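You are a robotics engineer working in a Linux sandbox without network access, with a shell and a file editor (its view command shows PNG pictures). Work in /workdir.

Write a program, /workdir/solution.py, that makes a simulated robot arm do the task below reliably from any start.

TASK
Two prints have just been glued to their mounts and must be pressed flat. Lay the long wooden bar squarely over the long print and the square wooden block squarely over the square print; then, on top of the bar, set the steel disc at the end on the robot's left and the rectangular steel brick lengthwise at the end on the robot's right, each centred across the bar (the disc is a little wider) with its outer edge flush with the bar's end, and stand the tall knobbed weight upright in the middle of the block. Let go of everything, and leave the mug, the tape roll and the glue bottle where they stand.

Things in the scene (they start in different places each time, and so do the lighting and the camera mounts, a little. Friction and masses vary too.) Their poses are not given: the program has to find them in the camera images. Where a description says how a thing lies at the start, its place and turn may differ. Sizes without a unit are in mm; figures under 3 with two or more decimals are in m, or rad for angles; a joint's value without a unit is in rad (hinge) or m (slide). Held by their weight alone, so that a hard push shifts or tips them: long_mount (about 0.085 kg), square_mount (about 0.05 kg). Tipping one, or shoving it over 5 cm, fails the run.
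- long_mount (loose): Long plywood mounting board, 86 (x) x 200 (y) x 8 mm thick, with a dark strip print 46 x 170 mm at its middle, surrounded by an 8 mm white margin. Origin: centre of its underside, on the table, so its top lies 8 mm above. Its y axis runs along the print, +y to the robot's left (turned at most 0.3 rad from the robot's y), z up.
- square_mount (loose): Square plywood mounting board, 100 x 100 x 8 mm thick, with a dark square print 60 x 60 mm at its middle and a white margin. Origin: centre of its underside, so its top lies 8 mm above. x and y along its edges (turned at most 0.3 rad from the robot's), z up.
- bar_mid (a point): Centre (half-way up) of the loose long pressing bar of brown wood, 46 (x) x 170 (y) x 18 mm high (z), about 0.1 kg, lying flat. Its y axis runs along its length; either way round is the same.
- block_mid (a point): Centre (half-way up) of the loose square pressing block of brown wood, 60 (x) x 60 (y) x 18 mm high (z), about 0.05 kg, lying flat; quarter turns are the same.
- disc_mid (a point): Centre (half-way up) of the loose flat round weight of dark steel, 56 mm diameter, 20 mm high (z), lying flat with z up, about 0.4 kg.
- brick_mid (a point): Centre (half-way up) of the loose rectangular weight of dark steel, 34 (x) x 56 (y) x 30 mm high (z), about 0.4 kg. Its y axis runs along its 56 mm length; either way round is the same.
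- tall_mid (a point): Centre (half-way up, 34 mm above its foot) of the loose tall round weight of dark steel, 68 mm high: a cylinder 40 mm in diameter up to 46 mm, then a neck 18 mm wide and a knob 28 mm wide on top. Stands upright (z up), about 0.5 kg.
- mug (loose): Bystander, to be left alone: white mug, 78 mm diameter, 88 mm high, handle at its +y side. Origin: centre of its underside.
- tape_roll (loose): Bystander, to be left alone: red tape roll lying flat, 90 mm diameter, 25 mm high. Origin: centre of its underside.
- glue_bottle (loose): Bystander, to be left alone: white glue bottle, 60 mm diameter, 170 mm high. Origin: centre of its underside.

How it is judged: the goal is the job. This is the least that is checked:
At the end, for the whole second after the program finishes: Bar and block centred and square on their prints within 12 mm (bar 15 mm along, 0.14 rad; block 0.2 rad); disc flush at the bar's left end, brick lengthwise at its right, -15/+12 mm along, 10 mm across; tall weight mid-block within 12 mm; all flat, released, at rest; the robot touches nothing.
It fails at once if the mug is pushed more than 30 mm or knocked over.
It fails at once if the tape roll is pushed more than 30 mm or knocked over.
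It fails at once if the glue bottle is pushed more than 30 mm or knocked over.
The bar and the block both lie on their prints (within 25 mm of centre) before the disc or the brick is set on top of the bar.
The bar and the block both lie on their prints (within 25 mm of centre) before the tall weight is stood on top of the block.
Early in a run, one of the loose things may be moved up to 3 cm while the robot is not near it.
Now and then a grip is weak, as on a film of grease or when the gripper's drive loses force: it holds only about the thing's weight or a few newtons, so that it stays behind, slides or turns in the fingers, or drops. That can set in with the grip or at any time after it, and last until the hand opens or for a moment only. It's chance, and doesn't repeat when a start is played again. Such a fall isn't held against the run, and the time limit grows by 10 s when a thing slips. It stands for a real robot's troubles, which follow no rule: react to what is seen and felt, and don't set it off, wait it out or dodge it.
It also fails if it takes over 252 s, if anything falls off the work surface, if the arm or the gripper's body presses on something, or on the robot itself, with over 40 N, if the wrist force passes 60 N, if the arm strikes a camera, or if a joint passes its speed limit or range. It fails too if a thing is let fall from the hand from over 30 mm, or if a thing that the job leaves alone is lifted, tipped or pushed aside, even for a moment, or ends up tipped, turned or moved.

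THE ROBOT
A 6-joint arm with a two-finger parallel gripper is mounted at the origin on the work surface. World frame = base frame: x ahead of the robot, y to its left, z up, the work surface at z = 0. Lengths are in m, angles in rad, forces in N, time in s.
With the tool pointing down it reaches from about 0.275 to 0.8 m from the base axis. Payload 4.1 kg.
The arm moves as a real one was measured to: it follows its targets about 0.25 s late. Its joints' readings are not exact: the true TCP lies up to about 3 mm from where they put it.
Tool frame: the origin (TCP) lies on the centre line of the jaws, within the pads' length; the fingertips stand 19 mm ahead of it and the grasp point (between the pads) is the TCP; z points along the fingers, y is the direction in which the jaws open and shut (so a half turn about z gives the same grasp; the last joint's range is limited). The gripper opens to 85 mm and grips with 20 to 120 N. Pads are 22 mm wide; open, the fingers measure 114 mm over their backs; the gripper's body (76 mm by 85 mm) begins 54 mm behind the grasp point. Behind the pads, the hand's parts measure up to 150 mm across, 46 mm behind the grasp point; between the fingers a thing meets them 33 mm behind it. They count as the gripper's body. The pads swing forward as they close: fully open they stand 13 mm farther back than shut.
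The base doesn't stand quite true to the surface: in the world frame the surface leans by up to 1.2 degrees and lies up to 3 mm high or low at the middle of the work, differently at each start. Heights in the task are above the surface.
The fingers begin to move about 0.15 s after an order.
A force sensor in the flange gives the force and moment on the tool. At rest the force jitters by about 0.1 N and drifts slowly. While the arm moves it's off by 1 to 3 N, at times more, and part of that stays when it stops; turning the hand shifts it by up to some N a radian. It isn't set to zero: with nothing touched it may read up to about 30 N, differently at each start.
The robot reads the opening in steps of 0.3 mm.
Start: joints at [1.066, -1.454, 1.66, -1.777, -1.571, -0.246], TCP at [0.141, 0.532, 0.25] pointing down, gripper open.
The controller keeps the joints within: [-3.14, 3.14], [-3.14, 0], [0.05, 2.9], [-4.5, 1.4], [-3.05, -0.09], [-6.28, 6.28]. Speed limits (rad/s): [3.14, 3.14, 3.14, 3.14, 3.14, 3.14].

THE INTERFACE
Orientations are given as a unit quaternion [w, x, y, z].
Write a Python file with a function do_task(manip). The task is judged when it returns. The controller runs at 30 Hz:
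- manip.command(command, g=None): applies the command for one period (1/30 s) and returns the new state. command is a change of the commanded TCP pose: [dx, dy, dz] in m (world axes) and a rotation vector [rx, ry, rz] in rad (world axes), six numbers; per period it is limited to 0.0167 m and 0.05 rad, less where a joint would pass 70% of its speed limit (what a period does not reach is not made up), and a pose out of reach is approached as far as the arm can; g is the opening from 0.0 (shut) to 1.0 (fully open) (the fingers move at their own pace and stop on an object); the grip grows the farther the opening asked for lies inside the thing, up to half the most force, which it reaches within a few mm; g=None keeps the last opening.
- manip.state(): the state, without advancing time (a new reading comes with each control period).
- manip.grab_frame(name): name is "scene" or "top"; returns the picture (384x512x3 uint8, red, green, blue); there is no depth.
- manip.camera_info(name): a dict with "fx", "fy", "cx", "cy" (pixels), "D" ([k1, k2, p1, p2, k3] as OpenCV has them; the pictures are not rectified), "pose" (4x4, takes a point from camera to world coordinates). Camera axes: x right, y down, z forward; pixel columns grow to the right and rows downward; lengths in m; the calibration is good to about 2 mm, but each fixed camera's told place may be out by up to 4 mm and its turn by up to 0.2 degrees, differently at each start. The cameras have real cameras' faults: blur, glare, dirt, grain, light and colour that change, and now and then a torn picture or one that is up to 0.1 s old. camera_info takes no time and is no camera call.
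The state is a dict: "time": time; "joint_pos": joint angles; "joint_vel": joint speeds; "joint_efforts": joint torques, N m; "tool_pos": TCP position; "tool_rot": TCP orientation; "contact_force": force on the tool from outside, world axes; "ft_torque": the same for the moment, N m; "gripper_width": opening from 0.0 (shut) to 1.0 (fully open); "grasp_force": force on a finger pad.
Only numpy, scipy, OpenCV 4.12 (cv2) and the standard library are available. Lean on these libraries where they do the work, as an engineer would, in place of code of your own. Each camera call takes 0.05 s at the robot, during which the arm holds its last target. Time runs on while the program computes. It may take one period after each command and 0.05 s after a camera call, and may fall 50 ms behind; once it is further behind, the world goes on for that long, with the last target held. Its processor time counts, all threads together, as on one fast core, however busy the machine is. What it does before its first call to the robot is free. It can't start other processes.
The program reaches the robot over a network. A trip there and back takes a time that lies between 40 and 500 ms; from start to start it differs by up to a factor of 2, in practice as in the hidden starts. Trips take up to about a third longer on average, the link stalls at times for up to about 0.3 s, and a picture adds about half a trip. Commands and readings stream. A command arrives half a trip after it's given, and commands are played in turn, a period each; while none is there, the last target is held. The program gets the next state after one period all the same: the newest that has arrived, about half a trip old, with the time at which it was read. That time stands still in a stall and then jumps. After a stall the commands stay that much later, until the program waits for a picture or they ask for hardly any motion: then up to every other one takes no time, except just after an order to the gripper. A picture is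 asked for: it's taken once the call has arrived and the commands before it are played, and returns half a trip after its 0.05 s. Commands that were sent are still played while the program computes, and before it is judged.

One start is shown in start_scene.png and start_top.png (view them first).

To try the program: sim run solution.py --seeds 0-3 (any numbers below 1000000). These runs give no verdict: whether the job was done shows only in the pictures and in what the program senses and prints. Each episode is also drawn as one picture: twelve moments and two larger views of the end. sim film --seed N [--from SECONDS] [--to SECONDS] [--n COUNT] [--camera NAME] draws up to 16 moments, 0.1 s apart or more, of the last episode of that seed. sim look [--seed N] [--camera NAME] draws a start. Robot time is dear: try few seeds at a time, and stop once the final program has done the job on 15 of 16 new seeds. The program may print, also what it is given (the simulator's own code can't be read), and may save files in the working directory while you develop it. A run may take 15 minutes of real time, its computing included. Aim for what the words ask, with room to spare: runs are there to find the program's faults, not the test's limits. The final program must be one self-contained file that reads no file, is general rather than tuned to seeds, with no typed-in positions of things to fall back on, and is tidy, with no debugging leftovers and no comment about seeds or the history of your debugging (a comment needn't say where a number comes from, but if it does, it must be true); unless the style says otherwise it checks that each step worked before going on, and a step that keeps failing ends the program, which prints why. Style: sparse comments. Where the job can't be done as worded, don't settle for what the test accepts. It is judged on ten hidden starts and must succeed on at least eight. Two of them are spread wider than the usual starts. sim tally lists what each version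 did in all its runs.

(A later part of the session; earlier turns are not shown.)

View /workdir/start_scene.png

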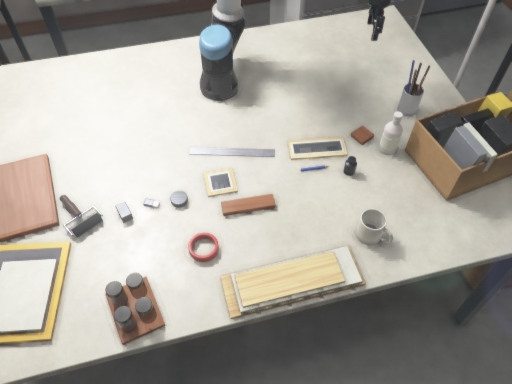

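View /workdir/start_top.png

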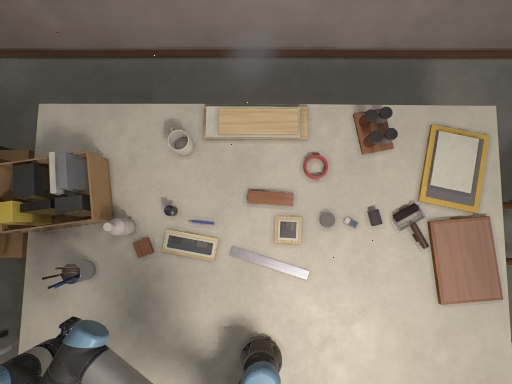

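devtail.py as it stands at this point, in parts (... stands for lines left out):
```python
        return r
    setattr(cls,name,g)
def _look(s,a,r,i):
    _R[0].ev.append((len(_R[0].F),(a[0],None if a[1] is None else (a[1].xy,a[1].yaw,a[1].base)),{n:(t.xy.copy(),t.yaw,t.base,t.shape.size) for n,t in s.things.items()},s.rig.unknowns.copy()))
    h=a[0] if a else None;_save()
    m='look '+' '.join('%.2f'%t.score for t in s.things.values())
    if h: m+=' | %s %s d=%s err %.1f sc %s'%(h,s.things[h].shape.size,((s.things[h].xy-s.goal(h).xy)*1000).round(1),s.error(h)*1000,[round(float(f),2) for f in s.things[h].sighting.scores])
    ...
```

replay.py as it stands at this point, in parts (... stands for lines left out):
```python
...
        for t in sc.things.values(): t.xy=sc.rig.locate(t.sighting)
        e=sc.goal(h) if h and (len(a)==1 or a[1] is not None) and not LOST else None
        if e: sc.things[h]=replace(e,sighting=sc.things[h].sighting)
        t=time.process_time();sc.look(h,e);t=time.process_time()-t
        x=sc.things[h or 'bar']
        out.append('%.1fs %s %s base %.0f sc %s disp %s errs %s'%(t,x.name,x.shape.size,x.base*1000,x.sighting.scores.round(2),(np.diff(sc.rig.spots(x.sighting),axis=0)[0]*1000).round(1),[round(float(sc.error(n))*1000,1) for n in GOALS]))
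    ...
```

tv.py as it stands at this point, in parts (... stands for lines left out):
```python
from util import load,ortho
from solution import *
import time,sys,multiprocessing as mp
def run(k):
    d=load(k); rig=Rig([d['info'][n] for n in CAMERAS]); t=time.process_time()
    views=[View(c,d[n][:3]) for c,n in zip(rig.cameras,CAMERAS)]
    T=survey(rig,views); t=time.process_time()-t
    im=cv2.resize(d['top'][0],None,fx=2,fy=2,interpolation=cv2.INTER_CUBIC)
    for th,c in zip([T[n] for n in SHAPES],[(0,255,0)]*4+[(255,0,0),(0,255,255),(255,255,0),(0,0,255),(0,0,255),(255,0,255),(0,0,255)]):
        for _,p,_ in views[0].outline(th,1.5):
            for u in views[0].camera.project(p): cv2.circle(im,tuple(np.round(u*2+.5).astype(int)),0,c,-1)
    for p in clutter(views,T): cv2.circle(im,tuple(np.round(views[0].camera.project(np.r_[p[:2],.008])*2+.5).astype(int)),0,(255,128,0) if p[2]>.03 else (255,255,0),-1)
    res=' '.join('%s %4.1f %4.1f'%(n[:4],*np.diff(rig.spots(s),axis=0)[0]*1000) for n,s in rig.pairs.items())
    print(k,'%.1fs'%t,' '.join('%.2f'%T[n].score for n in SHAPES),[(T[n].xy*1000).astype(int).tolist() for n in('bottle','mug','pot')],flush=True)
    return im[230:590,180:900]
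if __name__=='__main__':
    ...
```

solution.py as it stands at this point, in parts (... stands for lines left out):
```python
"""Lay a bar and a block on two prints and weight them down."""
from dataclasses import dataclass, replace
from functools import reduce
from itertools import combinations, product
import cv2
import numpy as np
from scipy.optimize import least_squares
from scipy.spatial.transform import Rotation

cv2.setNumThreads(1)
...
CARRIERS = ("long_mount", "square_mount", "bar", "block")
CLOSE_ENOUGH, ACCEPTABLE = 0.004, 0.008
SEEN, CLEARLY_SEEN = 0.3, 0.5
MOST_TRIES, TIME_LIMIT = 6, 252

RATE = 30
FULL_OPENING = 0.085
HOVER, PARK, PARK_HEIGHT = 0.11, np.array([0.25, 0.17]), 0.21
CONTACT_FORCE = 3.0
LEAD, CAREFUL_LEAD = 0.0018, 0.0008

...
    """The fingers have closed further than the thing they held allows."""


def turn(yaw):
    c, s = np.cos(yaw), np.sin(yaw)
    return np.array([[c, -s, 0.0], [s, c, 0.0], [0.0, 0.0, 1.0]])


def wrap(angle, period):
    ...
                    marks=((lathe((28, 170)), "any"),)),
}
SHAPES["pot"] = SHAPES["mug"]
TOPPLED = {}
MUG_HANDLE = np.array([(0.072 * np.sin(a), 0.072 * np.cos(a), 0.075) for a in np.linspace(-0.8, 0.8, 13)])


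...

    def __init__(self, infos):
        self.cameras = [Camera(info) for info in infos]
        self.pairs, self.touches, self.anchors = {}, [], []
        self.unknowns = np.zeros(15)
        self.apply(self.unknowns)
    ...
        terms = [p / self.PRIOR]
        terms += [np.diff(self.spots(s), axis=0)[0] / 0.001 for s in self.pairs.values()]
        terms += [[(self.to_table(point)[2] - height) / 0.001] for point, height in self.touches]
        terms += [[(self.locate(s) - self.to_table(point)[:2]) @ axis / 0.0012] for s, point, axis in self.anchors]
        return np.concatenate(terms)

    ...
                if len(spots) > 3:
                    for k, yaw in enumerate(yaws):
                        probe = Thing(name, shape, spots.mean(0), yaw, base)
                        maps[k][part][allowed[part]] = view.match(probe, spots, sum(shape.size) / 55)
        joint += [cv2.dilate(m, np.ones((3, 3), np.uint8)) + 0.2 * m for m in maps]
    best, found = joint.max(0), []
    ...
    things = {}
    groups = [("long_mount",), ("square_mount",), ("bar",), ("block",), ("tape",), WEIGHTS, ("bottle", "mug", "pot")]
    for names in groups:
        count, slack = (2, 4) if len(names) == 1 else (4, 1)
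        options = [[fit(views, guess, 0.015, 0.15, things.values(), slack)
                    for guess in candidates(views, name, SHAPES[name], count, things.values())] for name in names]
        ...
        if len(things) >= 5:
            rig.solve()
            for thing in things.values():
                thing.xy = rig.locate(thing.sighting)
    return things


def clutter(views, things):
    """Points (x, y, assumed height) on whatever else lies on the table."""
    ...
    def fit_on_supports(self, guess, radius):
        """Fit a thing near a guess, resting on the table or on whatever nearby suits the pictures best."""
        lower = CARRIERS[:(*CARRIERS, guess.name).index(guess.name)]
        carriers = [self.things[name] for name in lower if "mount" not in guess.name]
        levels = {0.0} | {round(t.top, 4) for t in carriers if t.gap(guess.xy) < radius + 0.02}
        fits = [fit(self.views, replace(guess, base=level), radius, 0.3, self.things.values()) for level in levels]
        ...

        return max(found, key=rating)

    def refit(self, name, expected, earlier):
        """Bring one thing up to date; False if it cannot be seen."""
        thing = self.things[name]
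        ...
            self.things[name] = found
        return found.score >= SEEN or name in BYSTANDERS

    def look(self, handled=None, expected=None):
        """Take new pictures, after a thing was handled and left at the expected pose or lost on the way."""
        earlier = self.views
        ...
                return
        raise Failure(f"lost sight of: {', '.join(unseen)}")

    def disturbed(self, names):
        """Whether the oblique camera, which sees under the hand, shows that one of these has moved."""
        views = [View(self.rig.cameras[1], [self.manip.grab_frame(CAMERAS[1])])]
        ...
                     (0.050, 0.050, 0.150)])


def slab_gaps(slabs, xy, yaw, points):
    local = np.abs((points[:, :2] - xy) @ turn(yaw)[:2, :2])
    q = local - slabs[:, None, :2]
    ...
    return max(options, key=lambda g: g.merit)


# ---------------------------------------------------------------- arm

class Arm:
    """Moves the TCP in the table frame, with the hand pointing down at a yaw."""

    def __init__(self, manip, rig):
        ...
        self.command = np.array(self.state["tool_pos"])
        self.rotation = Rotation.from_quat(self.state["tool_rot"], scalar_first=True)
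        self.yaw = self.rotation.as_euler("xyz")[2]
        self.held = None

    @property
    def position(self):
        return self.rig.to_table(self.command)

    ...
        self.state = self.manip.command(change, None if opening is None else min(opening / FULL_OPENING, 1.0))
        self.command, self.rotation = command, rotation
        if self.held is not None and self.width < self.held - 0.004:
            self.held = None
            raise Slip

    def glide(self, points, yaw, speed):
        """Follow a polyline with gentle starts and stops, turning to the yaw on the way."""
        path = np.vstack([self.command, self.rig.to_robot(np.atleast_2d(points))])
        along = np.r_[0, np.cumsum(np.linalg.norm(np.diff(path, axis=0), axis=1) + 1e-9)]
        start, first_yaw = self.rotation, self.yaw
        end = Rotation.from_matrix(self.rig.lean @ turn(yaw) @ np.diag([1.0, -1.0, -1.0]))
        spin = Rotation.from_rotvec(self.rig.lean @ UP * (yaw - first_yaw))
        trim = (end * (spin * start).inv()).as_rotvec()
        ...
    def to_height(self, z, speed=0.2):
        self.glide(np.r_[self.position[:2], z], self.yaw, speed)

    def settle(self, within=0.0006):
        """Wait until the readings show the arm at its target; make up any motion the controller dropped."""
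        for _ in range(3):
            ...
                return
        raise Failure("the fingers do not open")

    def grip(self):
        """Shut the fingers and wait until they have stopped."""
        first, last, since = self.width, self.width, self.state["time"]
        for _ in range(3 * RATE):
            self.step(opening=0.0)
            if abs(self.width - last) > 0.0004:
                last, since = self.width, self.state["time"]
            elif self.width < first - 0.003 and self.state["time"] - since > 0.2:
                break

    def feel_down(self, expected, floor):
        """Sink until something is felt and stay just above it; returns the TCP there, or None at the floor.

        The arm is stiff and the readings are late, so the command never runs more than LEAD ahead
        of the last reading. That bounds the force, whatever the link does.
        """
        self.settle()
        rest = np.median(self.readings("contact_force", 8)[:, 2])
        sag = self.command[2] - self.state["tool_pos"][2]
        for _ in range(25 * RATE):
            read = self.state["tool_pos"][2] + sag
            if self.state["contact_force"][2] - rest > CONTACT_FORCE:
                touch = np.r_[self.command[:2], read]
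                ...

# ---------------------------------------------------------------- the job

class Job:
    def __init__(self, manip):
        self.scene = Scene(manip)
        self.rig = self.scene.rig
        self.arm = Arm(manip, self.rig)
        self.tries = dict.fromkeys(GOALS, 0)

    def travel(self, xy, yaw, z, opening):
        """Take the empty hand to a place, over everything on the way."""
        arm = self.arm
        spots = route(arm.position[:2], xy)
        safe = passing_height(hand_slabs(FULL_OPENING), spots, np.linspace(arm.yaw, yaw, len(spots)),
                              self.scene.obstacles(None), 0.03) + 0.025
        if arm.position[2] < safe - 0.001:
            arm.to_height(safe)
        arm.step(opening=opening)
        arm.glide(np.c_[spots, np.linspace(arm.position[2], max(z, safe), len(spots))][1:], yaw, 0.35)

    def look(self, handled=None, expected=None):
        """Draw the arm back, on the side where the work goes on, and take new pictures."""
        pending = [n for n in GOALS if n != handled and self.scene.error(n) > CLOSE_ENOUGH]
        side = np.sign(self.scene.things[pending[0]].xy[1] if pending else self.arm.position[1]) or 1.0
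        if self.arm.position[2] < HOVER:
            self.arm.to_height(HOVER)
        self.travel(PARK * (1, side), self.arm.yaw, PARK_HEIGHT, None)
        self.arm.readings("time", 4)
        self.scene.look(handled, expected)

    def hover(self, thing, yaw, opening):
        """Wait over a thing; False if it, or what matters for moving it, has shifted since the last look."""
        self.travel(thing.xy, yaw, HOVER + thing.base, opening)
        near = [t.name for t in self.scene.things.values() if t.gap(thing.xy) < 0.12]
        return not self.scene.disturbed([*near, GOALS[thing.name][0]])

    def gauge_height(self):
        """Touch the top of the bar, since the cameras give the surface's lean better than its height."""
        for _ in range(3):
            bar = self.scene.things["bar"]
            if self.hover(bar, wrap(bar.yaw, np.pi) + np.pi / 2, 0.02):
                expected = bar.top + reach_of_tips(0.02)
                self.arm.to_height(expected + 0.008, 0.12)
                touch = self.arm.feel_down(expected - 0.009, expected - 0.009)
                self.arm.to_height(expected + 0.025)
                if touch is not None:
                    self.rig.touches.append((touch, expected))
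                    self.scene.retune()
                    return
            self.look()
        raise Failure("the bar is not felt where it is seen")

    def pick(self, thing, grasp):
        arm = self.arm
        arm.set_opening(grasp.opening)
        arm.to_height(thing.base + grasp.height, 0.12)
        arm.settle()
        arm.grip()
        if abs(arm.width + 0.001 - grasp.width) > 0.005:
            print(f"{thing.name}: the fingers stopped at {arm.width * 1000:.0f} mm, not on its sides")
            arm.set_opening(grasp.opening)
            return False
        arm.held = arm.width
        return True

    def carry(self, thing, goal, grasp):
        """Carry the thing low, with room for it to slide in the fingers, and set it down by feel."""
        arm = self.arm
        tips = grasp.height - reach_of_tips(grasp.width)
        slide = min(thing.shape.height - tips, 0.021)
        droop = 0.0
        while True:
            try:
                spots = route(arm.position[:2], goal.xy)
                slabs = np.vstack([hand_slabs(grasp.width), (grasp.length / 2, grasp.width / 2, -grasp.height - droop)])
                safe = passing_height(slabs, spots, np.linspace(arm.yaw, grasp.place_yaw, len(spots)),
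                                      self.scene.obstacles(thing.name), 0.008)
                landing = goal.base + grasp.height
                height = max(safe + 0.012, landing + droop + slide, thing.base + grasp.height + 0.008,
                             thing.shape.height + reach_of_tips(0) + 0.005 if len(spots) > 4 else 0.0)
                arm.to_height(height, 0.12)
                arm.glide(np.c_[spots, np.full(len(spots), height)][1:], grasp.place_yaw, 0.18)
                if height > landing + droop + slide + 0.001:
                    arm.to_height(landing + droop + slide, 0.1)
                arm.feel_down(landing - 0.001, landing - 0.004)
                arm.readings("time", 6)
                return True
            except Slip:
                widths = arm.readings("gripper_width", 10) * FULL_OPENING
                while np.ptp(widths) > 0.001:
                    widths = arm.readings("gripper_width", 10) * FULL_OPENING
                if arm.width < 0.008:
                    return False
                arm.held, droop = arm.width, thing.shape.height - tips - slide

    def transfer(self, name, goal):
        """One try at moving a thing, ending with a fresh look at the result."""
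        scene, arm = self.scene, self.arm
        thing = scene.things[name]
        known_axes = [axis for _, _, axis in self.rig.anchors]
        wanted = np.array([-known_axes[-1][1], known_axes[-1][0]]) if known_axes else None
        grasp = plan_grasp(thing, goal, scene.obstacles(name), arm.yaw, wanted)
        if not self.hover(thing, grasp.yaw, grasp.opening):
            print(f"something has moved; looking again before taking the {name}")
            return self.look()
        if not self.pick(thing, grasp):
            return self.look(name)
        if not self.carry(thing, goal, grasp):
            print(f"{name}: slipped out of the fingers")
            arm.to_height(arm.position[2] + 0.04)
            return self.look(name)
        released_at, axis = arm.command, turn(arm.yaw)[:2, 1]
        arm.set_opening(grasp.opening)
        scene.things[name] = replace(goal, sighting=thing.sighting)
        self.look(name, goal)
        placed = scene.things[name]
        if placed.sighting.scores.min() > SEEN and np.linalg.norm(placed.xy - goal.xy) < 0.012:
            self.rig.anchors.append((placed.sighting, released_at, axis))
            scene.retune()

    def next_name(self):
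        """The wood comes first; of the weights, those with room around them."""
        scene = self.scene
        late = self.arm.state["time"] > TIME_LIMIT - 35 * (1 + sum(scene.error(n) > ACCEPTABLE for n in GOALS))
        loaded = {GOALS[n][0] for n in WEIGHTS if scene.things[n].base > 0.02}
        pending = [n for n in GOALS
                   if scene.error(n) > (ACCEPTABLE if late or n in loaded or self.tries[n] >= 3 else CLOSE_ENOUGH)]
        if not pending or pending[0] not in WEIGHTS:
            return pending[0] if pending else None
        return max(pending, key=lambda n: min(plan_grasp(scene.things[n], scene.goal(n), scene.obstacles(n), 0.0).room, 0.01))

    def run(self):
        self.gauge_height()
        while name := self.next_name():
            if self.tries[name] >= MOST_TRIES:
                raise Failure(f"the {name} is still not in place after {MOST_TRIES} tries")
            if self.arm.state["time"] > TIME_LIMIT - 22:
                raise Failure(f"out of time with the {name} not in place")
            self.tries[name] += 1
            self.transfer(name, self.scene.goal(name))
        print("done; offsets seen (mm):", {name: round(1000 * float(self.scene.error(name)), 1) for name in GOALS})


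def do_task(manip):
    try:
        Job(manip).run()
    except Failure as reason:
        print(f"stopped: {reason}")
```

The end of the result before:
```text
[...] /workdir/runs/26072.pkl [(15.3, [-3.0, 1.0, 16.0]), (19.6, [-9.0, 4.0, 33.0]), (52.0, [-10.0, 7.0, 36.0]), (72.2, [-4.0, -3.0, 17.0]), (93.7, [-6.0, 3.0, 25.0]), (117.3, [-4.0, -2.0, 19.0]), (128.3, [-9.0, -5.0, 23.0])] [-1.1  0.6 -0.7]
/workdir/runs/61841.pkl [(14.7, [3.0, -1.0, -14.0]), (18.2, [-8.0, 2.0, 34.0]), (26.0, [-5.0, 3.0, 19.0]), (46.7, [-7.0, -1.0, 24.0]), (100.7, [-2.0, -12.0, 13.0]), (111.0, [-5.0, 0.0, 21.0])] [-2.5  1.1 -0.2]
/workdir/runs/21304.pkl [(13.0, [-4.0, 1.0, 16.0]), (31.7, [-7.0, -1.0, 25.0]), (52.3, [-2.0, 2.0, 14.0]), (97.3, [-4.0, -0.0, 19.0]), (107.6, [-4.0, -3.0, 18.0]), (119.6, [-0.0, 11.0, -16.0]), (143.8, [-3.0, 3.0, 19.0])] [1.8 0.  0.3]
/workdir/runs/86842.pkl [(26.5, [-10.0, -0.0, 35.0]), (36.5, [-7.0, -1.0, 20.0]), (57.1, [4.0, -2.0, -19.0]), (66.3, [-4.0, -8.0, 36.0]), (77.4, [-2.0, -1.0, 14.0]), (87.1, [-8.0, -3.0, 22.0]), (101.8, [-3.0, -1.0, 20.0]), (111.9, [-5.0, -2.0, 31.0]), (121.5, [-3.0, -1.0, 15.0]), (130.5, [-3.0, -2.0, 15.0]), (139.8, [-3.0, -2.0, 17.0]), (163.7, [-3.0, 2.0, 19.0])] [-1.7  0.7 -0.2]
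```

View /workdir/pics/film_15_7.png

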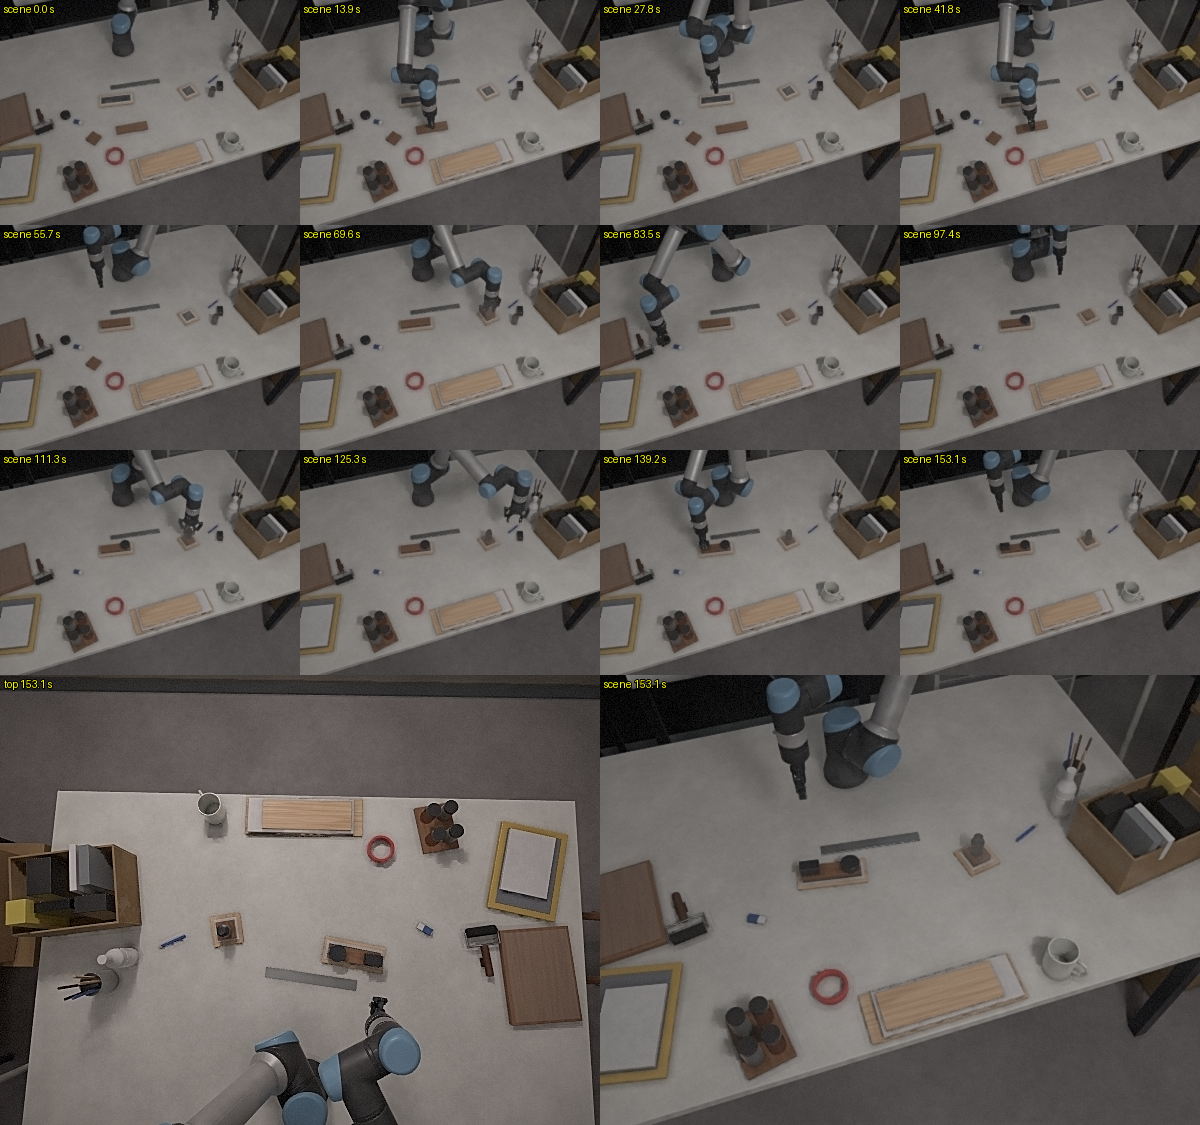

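```bash
cd /workdir; cp solution.py v1.py; python3 - <<'E'
s=open('solution.py').read()
def rep(a,b):
    global s
    assert s.count(a)==1,(s.count(a),a)
    s=s.replace(a,b)
def between(a,b,new):
    global s
    i=s.index(a);j=s.index(b,i) if b else len(s);s=s[:i]+new+s[j:]
rep("MOST_TRIES, TIME_LIMIT = 6, 252","MOST_TRIES, TIME_LIMIT = 8, 252")
rep("CONTACT_FORCE = 3.0","CONTACT_FORCE, FIRM_GRIP = 3.0, 25.0\nPICK_TILT = np.radians(35)")
rep('''def turn(yaw):
    c, s = np.cos(yaw), np.sin(yaw)
    return np.array([[c, -s, 0.0], [s, c, 0.0], [0.0, 0.0, 1.0]])
''','''def turn(yaw, tilt=0.0):
    """A frame whose x axis heads along the yaw and whose z axis leans that way by the tilt."""
    c, s, ct, st = np.cos(yaw), np.sin(yaw), np.cos(tilt), np.sin(tilt)
    return np.array([[c * ct, -s, c * st], [s * ct, c, s * st], [-st, 0.0, ct]])
''')
rep('''TOPPLED = {}
''','''# Weights that have fallen over, with what was their top towards +x.
TOPPLED = {
    "brick": (cuboid(30, 56, 34, "dark"), cuboid(30, 34, 56, "dark")),
    "tall": (Shape((68, 40, 40), tuple(part @ turn(0, np.pi / 2).T + (-0.034, 0, 0.02) for part in SHAPES["tall"].parts),
                   "dark", 2 * np.pi),),
}
''')
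rep("self.pairs, self.touches, self.anchors = {}, [], []","self.pairs, self.touches, self.climbs, self.anchors = {}, [], [], []")
rep('''        terms += [[(self.locate''','''        terms += [[(self.to_table(end)[2] - self.to_table(start)[2] - rise) / 0.0015] for start, end, rise in self.climbs]
        terms += [[(self.locate''')
rep("sum(shape.size) / 55)","sum(shape.size) / 55 if tint else 2.5)")
rep('''(2, 4) if len(names) == 1 else (4, 1)''','''(2, 4) if len(names) == 1 else (5, 1)''')
rep('''                thing.xy = rig.locate(thing.sighting)
    return things''','''                thing.xy = rig.locate(thing.sighting)
    if things["pot"].score < 0.4:
        del things["pot"]
    return things''')
between("def slab_gaps","# ---------------------------------------------------------------- arm",'''def slab_gaps(slabs, local):
    q = np.abs(local[:, :2]) - slabs[:, None, :2]
    return np.linalg.norm(np.maximum(q, 0), axis=2) + np.minimum(q.max(2), 0)


def clearance(slabs, position, frame, points):
    """Sideways room between the hand and whatever is high enough to meet it."""
    local = (points - position) @ frame
    return slab_gaps(slabs, local)[local[:, 2] + 0.002 > slabs[:, 2:]].min(initial=1.0)


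def passing_heights(slabs, spots, yaws, points, margin):
    """The lowest TCP height at which the upright hand grazes nothing, at each spot of a route."""
    heights = []
    for xy, yaw in zip(spots, yaws):
        local = (points[np.abs(points[:, :2] - xy).max(1) < 0.1 + margin] - np.r_[xy, 0]) @ turn(yaw)
        heights.append((local[:, 2] - slabs[:, 2:])[slab_gaps(slabs, local) < margin].max(initial=0.0))
    return np.array(heights)


def route(start, end, bulge=0.0):
    """A line, bowed sideways by a share of its length and kept within the arm's reach."""
    shares = np.linspace(0, 1, 2 + int(np.linalg.norm(end - start) * (1 + abs(bulge)) / 0.015))[:, None]
    step = end - start
    spots = start + shares * step + bulge * np.sin(np.pi * shares) * (-step[1], step[0])
    radius = np.linalg.norm(spots, axis=1, keepdims=True)
    return spots / radius * radius.clip(min(0.3, *radius[[0, -1], 0]), max(0.75, *radius[[0, -1], 0]))


def low_route(slabs, start, end, yaws, points, lowest):
    """A short route that stays low and crosses over little, and the height to take it at."""
    options = []
    for bulge in (0.0, 0.15, -0.15, 0.3, -0.3, 0.45, -0.45):
        spots = route(start, end, bulge)
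        needs = passing_heights(slabs, spots, np.linspace(*yaws, len(spots)), points, 0.01)
        height = max(lowest, needs.max() + 0.012)
        steps = np.linalg.norm(np.diff(spots, axis=0), axis=1)
        options.append((steps @ (1 + 2 * (needs[1:] > 0)) + 12 * height, spots, height))
    return min(options, key=lambda option: option[0])[1:]


def free_spots(points, near, radius):
    """Bare places well within reach, the nearest first."""
    spots = grid(np.arange(0.3, 0.7, 0.02), np.arange(-0.45, 0.46, 0.02)).reshape(-1, 2)
    spots = spots[np.abs(np.linalg.norm(spots, axis=1) - 0.55) < 0.12]
    spots = spots[cKDTree(points[:, :2]).query(spots)[0] > radius]
    if not len(spots):
        raise Failure("there is no free place on the table")
    return spots[np.argsort(np.linalg.norm(spots - near, axis=1))]


@dataclass
class Grasp:
    """A hold: the hand's yaw at pick and place, the thing's size across and along the pads, the TCP's height on it."""
    yaw: float
    place_yaw: float
    width: float
    length: float
    height: float
    opening: float
    room: float = 0.0
    merit: float = 0.0


def unwound(yaw, hand_yaw):
    """The same grasp with little turning of the hand and no winding up of the wrist."""
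    return 0.7 * hand_yaw + wrap(yaw - 0.7 * hand_yaw, np.pi)


def plan_grasp(thing, goal, points, hand_yaw, wanted_axis=None):
    """The hold from above that leaves most room at both ends of the move."""
    shape = thing.shape
    near = points[np.minimum(*(np.linalg.norm(points[:, :2] - t.xy, axis=1) for t in (thing, goal))) < 0.15]
    if shape.period:
        sides = [(thing.yaw, shape.size[1], shape.size[0]), (thing.yaw + np.pi / 2, shape.size[0], shape.size[1])]
        twist = wrap(goal.yaw - thing.yaw, shape.period)
        twists = [twist] if shape.period > 2 else [twist, twist - np.copysign(np.pi / 2, twist)]
    else:
        sides = [(yaw, *shape.size[:2]) for yaw in np.arange(12) * np.pi / 12]
        twists = np.arange(-1, 2) * np.pi / 4
    options = []
    for (yaw, width, length), twist, spare, rise in product(sides, twists, (0.024, 0.016), (0.0, 0.005)):
        yaw, width, length = unwound(yaw, hand_yaw), width / 1000, length / 1000
        if width + spare > FULL_OPENING:
            continue
        height = max(0.0065, shape.height - 0.042, 0.27 * shape.height) + rise + reach_of_tips(width)
        grasp = Grasp(yaw, yaw + twist, width, length, height, width + spare)
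        slabs = np.vstack([hand_slabs(grasp.opening), hand_slabs(width)])
        grasp.room = min(clearance(slabs, np.r_[t.xy, t.base + height], turn(y), near)
                         for t, y in ((thing, grasp.yaw), (goal, grasp.place_yaw)))
        grasp.merit = (min(grasp.room, 0.012) + 0.1 * min(grasp.room, 0.04) + 0.7 * spare - 1.5 * rise - 0.1 * width
                       - 0.001 * abs(twist) - 0.0003 * abs(yaw - hand_yaw))
        if wanted_axis is not None:
            grasp.merit += 0.003 * abs(turn(grasp.place_yaw)[:2, 1] @ wanted_axis)
        options.append(grasp)
    return max(options, key=lambda g: g.merit)


''')
rep("from scipy.spatial.transform","from scipy.spatial import cKDTree\nfrom scipy.spatial.transform")
rep('''with the hand pointing down at a yaw."""''','''with the hand pointing down at a yaw and a tilt."""''')
rep('''        self.held = None

    @property
    def position''','''        self.tilt = 0.0
        self.held = None

    @property
    def position''')
rep("self.rig.lean @ turn(yaw) @ np.diag","self.rig.lean @ turn(yaw, self.tilt) @ np.diag")
rep('''    def settle(''','''    def to_tilt(self, tilt):
        self.tilt = tilt
        self.to_height(self.position[2])

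    def settle(''')
between("    def grip(self)","    def feel_down",'''    def grip(self):
        """Shut the fingers gently and wait until they have stopped."""
        first, last, since = self.width, self.width, self.state["time"]
        for tick in range(4 * RATE):
            self.step(opening=max(first - 0.04 * tick / RATE, 0.0) if tick < RATE else 0.0)
            if abs(self.width - last) > 0.0004:
                last, since = self.width, self.state["time"]
            elif tick > RATE and self.width < first - 0.003 and self.state["time"] - since > 0.3:
                break

    def still_holding(self):
        """After a slip: wait for the fingers to stop, and tell whether anything is left between them."""
        for _ in range(10):
            if np.ptp(self.readings("gripper_width", 10)) * FULL_OPENING < 0.001 and self.state["grasp_force"] > 1:
                break
            if self.width < 0.008:
                break
        self.held = self.width if self.width > 0.008 else None
        return self.held is not None

''')
between("class Job:","def do_task",'''class Job:
    def __init__(self, manip):
        self.scene = Scene(manip)
        self.rig = self.scene.rig
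        self.arm = Arm(manip, self.rig)
        self.tries, self.placings = Counter(), Counter()
        self.deadline = TIME_LIMIT

    def travel(self, xy, yaw, z, opening=None):
        """Take the empty hand to a place, over everything on the way."""
        arm = self.arm
        spots = route(arm.position[:2], xy)
        safe = passing_heights(hand_slabs(FULL_OPENING), spots, np.linspace(arm.yaw, yaw, len(spots)),
                               self.scene.obstacles(None), 0.03).max() + 0.025
        if arm.position[2] < safe - 0.001:
            arm.to_height(safe)
        arm.step(opening=opening)
        arm.glide(np.c_[spots, np.linspace(arm.position[2], max(z, safe), len(spots))][1:], yaw, 0.35)

    def look(self, handled=None, expected=None):
        """Draw the arm back, on the side where the work goes on, and take new pictures."""
        arm, scene = self.arm, self.scene
        pending = [n for n in GOALS if scene.error(n) > ACCEPTABLE]
        side = np.copysign(1, scene.things[pending[0]].xy[1] if pending else arm.position[1])
        arm.to_height(max(HOVER + 0.03, arm.position[2]))
        if arm.tilt:
            arm.to_tilt(0.0)
        self.travel(PARK * (1, side), arm.yaw, PARK_HEIGHT)
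        arm.readings("time", 4)
        scene.look(handled, expected)

    def hover(self, thing, yaw, opening):
        """Wait over a thing; False if it, or what matters for moving it, has shifted since the last look."""
        self.travel(thing.xy, yaw, HOVER + thing.base, opening)
        near = [t.name for t in self.scene.things.values() if t.gap(thing.xy) < 0.12]
        if self.scene.disturbed([*near, GOALS[thing.name][0]]):
            print(f"{thing.name}: something has moved, looking again")
            return False
        return True

    def gauge_height(self):
        """Touch the top of the bar, since the cameras give the surface's lean better than its height."""
        for _ in range(3):
            bar = self.scene.things["bar"]
            if self.hover(bar, wrap(bar.yaw, np.pi) + np.pi / 2, 0.02):
                expected = bar.top + reach_of_tips(0.02)
                self.arm.to_height(expected + 0.009, 0.12)
                touch = self.arm.feel_down(expected - 0.009, expected - 0.009)
                self.arm.to_height(expected + 0.025)
                if touch is not None:
                    self.rig.touches.append((touch, expected))
                    self.scene.retune()
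                    return
            self.look()
        raise Failure("the bar is not felt where it is seen")

    def pick(self, thing, grasp):
        """Lower the open hand, by feel where room is tight, and take a firm hold."""
        arm, height = self.arm, thing.base + grasp.height
        arm.set_opening(grasp.opening)
        if grasp.room < 0.002:
            arm.to_height(height + 0.015, 0.08)
            if arm.feel_down(height + 0.015, height) is not None:
                arm.to_height(arm.position[2] + 0.008)
        else:
            arm.to_height(height, 0.12)
        arm.settle()
        for _ in range(3):
            arm.grip()
            on_sides = abs(arm.width + 0.001 - grasp.width) < 0.006
            if on_sides and arm.state["grasp_force"] > FIRM_GRIP:
                arm.held = arm.width
                return True
            print(f"{thing.name}: poor grip, {arm.state['grasp_force']:.0f} N at {arm.width * 1000:.0f} mm")
            arm.set_opening(grasp.opening)
            if not on_sides:
                break
        return False

    def carry(self, thing, goal, grasp):
        """Carry the thing low and set it down by feel, from as high as it may have slid in the fingers."""
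        arm = self.arm
        picked_at, rise = arm.command, goal.base - thing.base
        landing = arm.position[2] + rise
        inside = thing.shape.height - grasp.height + reach_of_tips(grasp.width)
        slide = min(inside, 0.021)
        for droop in (0.0, inside - slide, inside - slide):
            try:
                slabs = np.vstack([hand_slabs(grasp.width), (grasp.length / 2, grasp.width / 2, -grasp.height - droop)])
                above = landing + droop + slide
                spots, height = low_route(slabs, arm.position[:2], goal.xy, (arm.yaw, grasp.place_yaw),
                                          self.scene.obstacles(thing.name), max(above, thing.top + reach_of_tips(0) + 0.005))
                arm.to_height(height, 0.12)
                arm.glide(np.c_[spots, np.full(len(spots), height)][1:], grasp.place_yaw, 0.18)
                if height > above + 0.001:
                    arm.to_height(above, 0.1)
                touch = arm.feel_down(landing - 0.001, landing - 0.005)
                if touch is not None and abs(arm.position[2] - landing - GRIP_SAG) < 0.005:
                    self.rig.climbs.append((picked_at, touch, rise + GRIP_SAG))
                arm.readings("time", 6)
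                return True
            except Slip:
                if not arm.still_holding():
                    self.deadline += 10
                    print(f"{thing.name}: slipped out of the fingers")
                    return False
        raise Failure(f"the {thing.name} keeps sliding in the fingers")

    def transfer(self, thing, goal):
        """One try at moving a thing, ending with a fresh look at the result."""
        scene, arm, name = self.scene, self.arm, thing.name
        # The jaws centre a thing along their own axis only, so vary that axis to calibrate both ways.
        wanted = self.rig.anchors[-1][2][::-1] * (-1, 1) if self.rig.anchors else None
        grasp = plan_grasp(thing, goal, scene.obstacles(name), arm.yaw, wanted)
        if not self.hover(thing, grasp.yaw, grasp.opening):
            return self.look()
        if not (self.pick(thing, grasp) and self.carry(thing, goal, grasp)):
            return self.look(name)
        released_at, axis = arm.command, turn(arm.yaw)[:2, 1]
        arm.set_opening(grasp.opening)
        self.placings[name] += 1
        scene.things[name] = replace(goal, sighting=thing.sighting)
        self.look(name, goal)
        placed = scene.things[name]
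        if placed.sighting.scores.min() > SEEN and np.linalg.norm(placed.xy - goal.xy) < 0.012:
            self.rig.anchors.append((placed.sighting, released_at, axis))
        scene.retune()

    def set_aside(self, thing):
        spot = free_spots(self.scene.obstacles(None), thing.xy, 0.07)[0]
        self.transfer(thing, replace(thing, xy=spot, base=0.0))

    def stand_up(self, thing):
        """Take a fallen weight with the hand leaning over its top, give it a quarter turn, and stand it on the table."""
        arm, points = self.arm, self.scene.obstacles(thing.name)
        length, width, thickness = np.array(thing.shape.size) / 1000
        height, ahead = max(0.027, thickness - 0.018), max(0.0, 0.026 - length / 2)
        landing, slabs = length / 2 + ahead, hand_slabs(width + 0.024)

        def hold(heading):
            return np.r_[thing.xy + ahead * turn(heading)[:2, 0], thing.base + height], turn(heading, PICK_TILT)

        heading = max(thing.yaw + np.arange(0, 6, thing.shape.period), key=lambda h: clearance(slabs, *hold(h), points))
        yaw = unwound(heading, arm.yaw)
        sign = np.sign(np.cos(yaw - heading))
        upright = sign * (PICK_TILT - np.pi / 2)
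        # Leaning across the arm's plane keeps the wrist off the table.
        stands = ((spot, np.arctan2(spot[1], spot[0]) + side * np.pi / 2)
                  for spot in free_spots(self.scene.obstacles(None), thing.xy, 0.06) for side in (1, -1))
        spot, place_yaw = next((s for s in stands if clearance(slabs, np.r_[s[0], landing], turn(s[1], upright), points) > 0.03),
                               (None, None))
        grasp = Grasp(yaw, place_yaw, width, length, height, width + 0.024, clearance(slabs, *hold(heading), points))
        if spot is None or grasp.room < -0.01:
            raise Failure(f"the {thing.name} has fallen over where there is no room to stand it up")
        self.travel(hold(heading)[0][:2], yaw, HOVER + 0.03, grasp.opening)
        arm.to_tilt(sign * PICK_TILT)
        if self.pick(thing, grasp):
            try:
                spots = route(arm.position[:2], spot)
                swept = np.array([(0.05, 0.05, -0.05), (0.15, 0.15, 0.03)])
                over = max(0.07, passing_heights(swept, spots, np.zeros(len(spots)), points, 0.0).max() + 0.01)
                arm.to_height(over, 0.12)
                arm.glide(np.c_[spots, np.full(len(spots), over)][1:], place_yaw, 0.18)
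                arm.to_tilt(upright)
                arm.to_height(landing + 0.015, 0.1)
                arm.feel_down(landing, landing - 0.008)
                arm.readings("time", 6)
            except Slip:
                if arm.still_holding():
                    raise Failure(f"the {thing.name} shifted in the fingers while being stood up") from None
            arm.set_opening(grasp.opening)
        self.look(thing.name)

    def next_name(self):
        """The wood comes first; of the weights, any that lies on the work, then those with room around them."""
        scene = self.scene
        late = self.arm.state["time"] > self.deadline - 35 * (1 + sum(scene.error(n) > ACCEPTABLE for n in GOALS))
        pending = [n for n in GOALS if scene.error(n) > (
            ACCEPTABLE if late or scene.load_on(scene.things[n]) or self.placings[n] >= 3 else CLOSE_ENOUGH)]
        if not pending or pending[0] not in WEIGHTS:
            return pending[0] if pending else None

        def urgency(name):
            thing = scene.things[name]
            if thing.base > 0 or thing.shape is not SHAPES[name]:
                return 1.0
            return min(plan_grasp(thing, scene.goal(name), scene.obstacles(name), 0.0).room, 0.012)

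        return max(pending, key=urgency)

    def run(self):
        scene = self.scene
        self.gauge_height()
        while name := self.next_name():
            if self.tries[name] >= MOST_TRIES:
                raise Failure(f"the {name} is still not in place after {MOST_TRIES} tries")
            if self.arm.state["time"] > self.deadline - 18:
                raise Failure(f"out of time with the {name} not in place")
            self.tries[name] += 1
            load = scene.load_on(scene.things[name])
            thing = load[0] if load else scene.things[name]
            if thing.shape is not SHAPES[thing.name]:
                self.stand_up(thing)
            elif load:
                self.set_aside(thing)
            else:
                self.transfer(thing, scene.goal(name))
        print("done; offsets seen (mm):", {name: round(1000 * float(scene.error(name)), 1) for name in GOALS})


''')
rep("from dataclasses","from collections import Counter\nfrom dataclasses")
rep("PICK_TILT = np","GRIP_SAG = 0.001\nPICK_TILT = np")
between("    def refit(","    def look(self, handled=None, expected=None):\n        \"\"\"Take new",'''    def load_on(self, thing):
        return [t for t in self.things.values() if t.base > thing.top - 0.001 and thing.gap(t.xy) < 0.01]

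    def refit(self, thing, earlier, just_placed):
        """The thing as the new pictures show it, or None if they do not."""
        if thing.name in GOALS:
            found = self.fit_on_supports(thing, 0.018 if just_placed else 0.036)
        else:
            found = fit(self.views, thing, 0.036, 0.3, self.things.values())
        covered = bool(self.load_on(thing))
        if not just_placed and (covered or thing.base > 0 or thing.name in BYSTANDERS):
            # What is stacked or faint was measured at least as well before: it takes a clear sign to move it.
            stay = self.score_in(self.views, thing)
            moved = found.score > max(SEEN, stay + 0.08) and np.linalg.norm(found.xy - thing.xy) > 0.0025
            if not moved and (stay > SEEN or covered or thing.name in BYSTANDERS):
                return thing
        if thing.name in GOALS and found.score < (CLEARLY_SEEN if just_placed else 0.75 * thing.score):
            found = max(found, self.search(thing.name, earlier), key=lambda t: t.score)
        return found if found.score >= SEEN else None

''')
between("    def look(self, handled=None, expected=None):\n        \"\"\"Take new","    def disturbed",'''    def look(self, placed=None, lost=None):
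        """Take new pictures and update everything, starting with a thing just placed or lost."""
        earlier = self.views
        for count in (2, 3, 3):
            self.views = self.shoot(count)
            unseen = []
            for name in sorted(self.things, key=lambda n: n not in (placed, lost)):
                found = self.search(name, earlier) if name == lost else self.refit(self.things[name], earlier, name == placed)
                if found and found.score >= SEEN or name in BYSTANDERS:
                    self.things[name] = found
                else:
                    unseen.append(name)
            if not unseen:
                return
        raise Failure(f"lost sight of: {', '.join(unseen)}")

''')
rep("def look(self, handled=None, expected=None):","def look(self, placed=None, lost=None):")
rep("scene.look(handled, expected)","scene.look(placed, lost)")
rep("return self.look(name)","return self.look(lost=name)")
rep("self.look(name, goal)","self.look(placed=name)")
rep("self.look(thing.name)","self.look(lost=thing.name)")
rep('''carriers = [self.things[name] for name in lower if "mount" not in guess.name]''','''carriers = [self.things[name] for name in lower]''')
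open('solution.py','w').write(s)
t=open('devtail.py').read()
t=t.replace("(a[0],None if a[1] is None else (a[1].xy,a[1].yaw,a[1].base))","(a[0] or a[1],a[0])").replace("h=a[0] if a else None;","h=a[0] or a[1];")
open('devtail.py','w').write(t)
t=open('replay.py').read()
t=t.replace("sc.look(h,e)","sc.look(h if e else None,None if e else h)");open('replay.py','w').write(t)
t=open('tv.py').read()
t=t.replace("for n in SHAPES]","for n in SHAPES if n in T]").replace("for n in SHAPES)","for n in SHAPES if n in T)").replace("for n in('bottle','mug','pot')]","for n in('bottle','mug','pot') if n in T],rooms(T,views)")
t=t.replace("def run(k):","""def rooms(T,views):
    sc=Scene.__new__(Scene);sc.things=dict(T);sc.clutter=clutter(views,T);o=[]
    for n in GOALS:
        g=sc.goal(n);gr=plan_grasp(T[n],g,sc.obstacles(n),0.5)
        sl=np.vstack([hand_slabs(gr.width),(gr.length/2,gr.width/2,-gr.height)])
        sp,h=low_route(sl,T[n].xy,g.xy,(gr.yaw,gr.place_yaw),sc.obstacles(n),0)
        o.append('%d%s/%d'%(min(99,gr.room*1000),'*'*(gr.opening-gr.width<.02),(h-gr.height)*1000));sc.things[n]=g
    return ' '.join(o)
def run(k):""")
open('tv.py','w').write(t)
E
export OMP_NUM_THREADS=1; python3 tv.py | sort -n | cut -c1-9,49-; python3 replay.py runs/*.pkl
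```

```text
0 6.4s 0..55 0.65 [[566, 512], [700, 258]] 99/19 48/19 99/38 12/38 86/37
1 6.4s 0..54 0.77 0.57 [[530, 503], [296, 662], [699, 195]] 99/19 99/19 41/38 29/37 24/37
2 7.1s 0..42 0.63 0.61 [[525, 511], [294, 670], [737, 240]] 74/19 16/31 46/38 27/37 43/37
3 5.7s 0..57 0.73 [[514, 513], [719, 246]] 99/19 24/19 55/38 15/37 95/37
4 6.0s 0..55 0.64 [[477, 468], [746, 220]] 57/19 33/38 99/38 44/37 23/37
5 6.6s 0..45 0.51 0.64 [[542, 491], [295, 667], [716, 203]] 76/19 35/19 41/38 34/37 23/37
6 6.4s 0..60 0.67 0.46 [[546, 510], [754, 273], [291, 667]] 95/19 12/38 47/38 18/38 53/37
7 7.2s 0..60 0.67 [[377, 592], [878, 332]] 93/19 51/19 31/38 7/62 46/37
100 8.1s  0.38 0.68 0.63 [[544, 513], [297, 666], [746, 224]] 52/19 47/19 35/38 62/37 67/37
101 7.3s  0.46 0.65 0.64 [[558, 518], [298, 664], [727, 225]] 57/19 36/30 59/38 26/37 40/37
102 6.4s  0.60 0.52 0.41 [[412, 624], [732, 279], [294, 666]] 61/19 42/19 47/38 65/37 61/37
103 6.6s  0.62 0.64 0.50 [[532, 508], [747, 267], [293, 666]] 70/19 43/42 75/38 40/37 37/37
104 6.2s  0.54 0.55 0.54 [[533, 506], [297, 668], [725, 232]] 19/19 43/19 47/38 74/37 45/37
105 6.8s  0.54 0.48 [[499, 488], [730, 230]] 77/19 22/19 60/38 42/37 40/37
106 6.9s  0.54 0.56 [[404, 611], [737, 239]] 85/19 76/19 43/38 10/49 47/37
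107 7.0s  0.43 0.66 0.64 [[552, 472], [290, 669], [703, 217]] 72/19 46/19 26/38 18/57 80/37
108 7.4s  0.50 0.56 0.45 [[540, 485], [733, 226], [296, 663]] 46/19 47/19 99/38 15/37 26/37
109 7.2s  0.65 0.58 0.48 [[548, 503], [698, 219], [295, 668]] 72/19 69/19 72/38 19/37 54/37
110 6.8s  0.58 0.60 [[385, 567], [712, 201]] 45/19 44/19 36/61 48/37 45/37
111 7.2s  0.46 0.55 0.45 [[521, 498], [695, 227], [296, 670]] 73/19 0/87 99/38 38/37 99/37
112 7.3s  0.53 0.68 [[514, 491], [746, 246]] 36/19 31/19 39/38 14/37 40/37
113 7.0s  0.47 0.65 0.53 [[540, 529], [291, 671], [743, 246]] 99/19 84/19 66/38 37/37 46/37
114 7.2s  0.60 0.71 [[490, 470], [728, 259]] 75/19 38/19 58/38 32/37 94/37
115 7.6s  0.49 0.55 [[532, 511], [741, 249]] 99/19 51/19 37/42 74/37 99/37
116 7.3s  0.64 0.51 [[415, 614], [780, 308]] 80/19 5/29 41/38 46/37 50/37
117 6.4s  0.64 0.47 0.50 [[518, 499], [749, 275], [294, 667]] 21/19 12/19 65/38 30/37 40/37
118 6.2s  0.35 0.58 0.56 [[529, 496], [291, 669], [741, 288]] 48/19 30/19 46/38 24/37 17/37
119 7.3s  0.66 0.71 [[539, 511], [774, 314]] 12/19 79/19 25/38 30/37 92/37
120 7.0s  0.41 0.65 0.52 [[509, 505], [295, 670], [693, 199]] 99/19 41/19 40/38 18/37 99/37
121 6.2s  0.55 0.61 [[551, 503], [735, 231]] 94/19 41/19 70/38 21/37 37/37
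122 8.0s  0.56 0.71 0.41 [[541, 515], [711, 248], [293, 668]] 69/19 39/19 40/38 17/37 69/37
123 5.8s  0.54 0.60 0.44 [[514, 479], [719, 269], [294, 668]] 99/19 56/19 30/38 37/37 63/37
124 6.2s  0.47 0.56 0.53 [[508, 501], [296, 664], [716, 242]] 92/19 42/19 48/38 15/37 99/37
125 6.6s  0.55 0.73 [[568, 528], [724, 239]] 35/19 93/19 48/38 31/38 99/37
126 5.5s  0.58 0.67 0.40 [[632, 524], [855, 317], [292, 669]] 17/19 55/19 41/38 34/37 45/37
127 6.2s  0.51 0.52 0.55 [[511, 508], [293, 666], [710, 239]] 92/19 35/19 39/42 34/37 39/37
128 5.6s  0.51 0.67 0.57 [[491, 471], [295, 670], [753, 237]] 99/19 40/19 48/38 53/37 99/37
129 6.5s  0.62 0.62 0.42 [[563, 521], [711, 247], [295, 667]] 69/19 16/19 21/38 74/37 99/37
130 6.9s  0.55 0.73 [[523, 515], [732, 208]] 74/19 52/38 55/38 31/38 70/37
131 6.3s  0.41 0.72 0.57 [[519, 495], [293, 665], [732, 242]] 50/19 36/19 82/38 45/37 34/37
132 6.5s  0.46 0.73 0.45 [[532, 520], [296, 667], [722, 206]] 55/19 81/19 43/38 6/38 69/37
133 6.4s  0.52 0.74 [[562, 508], [714, 271]] 71/19 33/19 31/38 74/37 40/37
134 6.5s  0.60 0.51 0.50 [[499, 500], [709, 249], [296, 670]] 97/19 66/19 23/38 30/37 40/37
135 6.1s  0.47 0.61 0.52 [[507, 468], [293, 668], [707, 278]] 75/19 0/87 47/38 31/38 23/37
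136 6.7s  0.52 0.67 0.60 [[511, 506], [294, 667], [743, 243]] 81/19 48/19 54/38 18/37 43/37
137 6.7s  0.53 0.57 0.41 [[506, 484], [714, 266], [292, 668]] 28/19 43/19 40/38 36/37 66/37
138 6.6s  0.47 0.73 0.45 [[582, 500], [736, 192], [295, 667]] 69/19 50/19 53/38 -11/57 41/37
139 6.2s  0.62 0.71 0.40 [[531, 521], [736, 258], [292, 672]] 93/19 21/62 45/38 74/37 99/37
runs/13537.pkl
1.2s bar (46, 170, 18) base 8 sc [0.72 0.71] disp [-3.   1.1] errs [1.6, 529.1, 593.7, 303.0, 890.2]
1.0s block (60, 60, 18) base 8 sc [0.74 0.65] disp [-4.  0.] errs [1.6, 0.5, 593.3, 303.0, 367.2]
1.1s disc (56, 56, 20) base 26 sc [0.68 0.68] disp [-0.5  0.1] errs [1.6, 0.5, 1.3, 302.9, 367.2]
1.1s brick (34, 56, 30) base 26 sc [0.72 0.53] disp [ 1.1 -1.7] errs [1.6, 0.5, 1.3, 2.1, 367.2]
1.2s tall (40, 40, 68) base 26 sc [0.69 0.65] disp [2.1 1.7] errs [1.6, 0.5, 1.2, 2.1, 1.5]
runs/21304.pkl
1.4s bar (46, 170, 18) base 0 sc [0.82 0.73] disp [-0.2 -0.2] errs [210.7, 278.3, 367.4, 466.6, 889.8]
1.2s bar (46, 170, 18) base 8 sc [0.75 0.72] disp [-1.4  0.2] errs [2.1, 278.3, 476.0, 278.4, 889.9]
1.3s block (60, 60, 18) base 8 sc [0.67 0.51] disp [-1.7 -0.6] errs [2.1, 1.2, 475.8, 278.4, 613.3]
1.3s disc (56, 56, 20) base 26 sc [0.71 0.62] disp [-1.6 -0.7] errs [2.1, 1.2, 0.7, 278.1, 613.6]
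1.4s brick (34, 56, 30) base 26 sc [0.59 0.6 ] disp [ 5.6 -1.1] errs [2.1, 1.2, 0.7, 2.6, 613.6]
4.5s tall (40, 40, 68) base 0 sc [0.84 0.82] disp [-0.2 -0.6] errs [2.1, 1.2, 0.8, 2.6, 619.4]
4.1s tall (40, 40, 68) base 0 sc [0.83 0.83] disp [-0.2 -0.6] errs [2.1, 1.2, 0.8, 2.6, 618.1]
4.9s tall (40, 40, 68) base 26 sc [0.43 0.57] disp [0.4 1.5] errs [2.1, 1.2, 0.8, 2.6, 1.1]
runs/26072.pkl
2.9s bar (46, 170, 18) base 0 sc [0.8  0.72] disp [ 0.1 -1.1] errs [218.9, 610.4, 434.6, 639.9, 720.0]
2.8s bar (46, 170, 18) base 0 sc [0.81 0.72] disp [ 0.3 -1.1] errs [216.5, 610.4, 433.4, 639.2, 720.1]
1.1s bar (46, 170, 18) base 8 sc [0.72 0.74] disp [-2.2  0.8] errs [2.2, 610.4, 350.7, 674.8, 720.1]
1.1s block (60, 60, 18) base 8 sc [0.62 0.64] disp [-4.2  4.4] errs [2.2, 2.9, 350.6, 674.6, 152.7]
1.1s disc (56, 56, 20) base 26 sc [0.7  0.71] disp [-0.6 -0.7] errs [2.2, 2.9, 1.3, 674.4, 152.7]
1.3s tall (40, 40, 68) base 26 sc [0.56 0.73] disp [-0.  -1.8] errs [2.2, 2.9, 1.3, 674.4, 2.2]
1.4s brick (34, 56, 30) base 26 sc [0.65 0.69] disp [3.4 1.2] errs [2.2, 2.9, 1.3, 2.8, 2.1]
runs/61841.pkl
1.2s bar (46, 170, 18) base 8 sc [0.66 0.74] disp [-1.6  0.7] errs [2.1, 506.0, 520.3, 187.7, 644.1]
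1.1s block (60, 60, 18) base 8 sc [0.55 0.58] disp [-3.7  1.2] errs [2.1, 1.6, 520.3, 187.6, 250.8]
0.9s disc (56, 56, 20) base 26 sc [0.7  0.64] disp [0.5 0.1] errs [2.1, 1.6, 1.4, 187.6, 250.8]
1.1s brick (34, 56, 30) base 26 sc [0.69 0.59] disp [-1.5  1.8] errs [2.1, 1.6, 1.4, 2.1, 250.8]
1.0s tall (40, 40, 68) base 26 sc [0.58 0.66] disp [-0.  -0.5] errs [2.1, 1.6, 1.5, 2.1, 1.2]
runs/86842.pkl
1.1s bar (46, 170, 18) base 8 sc [0.76 0.83] disp [-2.4  1. ] errs [1.0, 336.2, 236.2, 339.2, 252.8]
1.1s block (60, 60, 18) base 8 sc [0.76 0.79] disp [-1.3 -0. ] errs [1.0, 2.7, 236.1, 339.0, 357.5]
1.2s disc (56, 56, 20) base 26 sc [0.75 0.53] disp [ 3.9 -2.7] errs [1.0, 2.7, 1.6, 339.1, 357.5]
1.3s brick (34, 56, 30) base 26 sc [0.72 0.67] disp [1.3 0.4] errs [1.0, 2.7, 1.6, 2.9, 357.7]
1.2s disc (56, 56, 20) base 26 sc [0.75 0.51] disp [-0.2  1.3] errs [1.0, 2.7, 5.5, 2.9, 357.6]
1.3s disc (56, 56, 20) base 26 sc [0.76 0.54] disp [-0.7  0.4] errs [1.0, 2.7, 2.2, 2.9, 357.6]
1.5s tall (40, 40, 68) base 26 sc [0.76 0.59] disp [-1.8 -0.9] errs [1.0, 2.7, 2.2, 2.9, 2.9]
```

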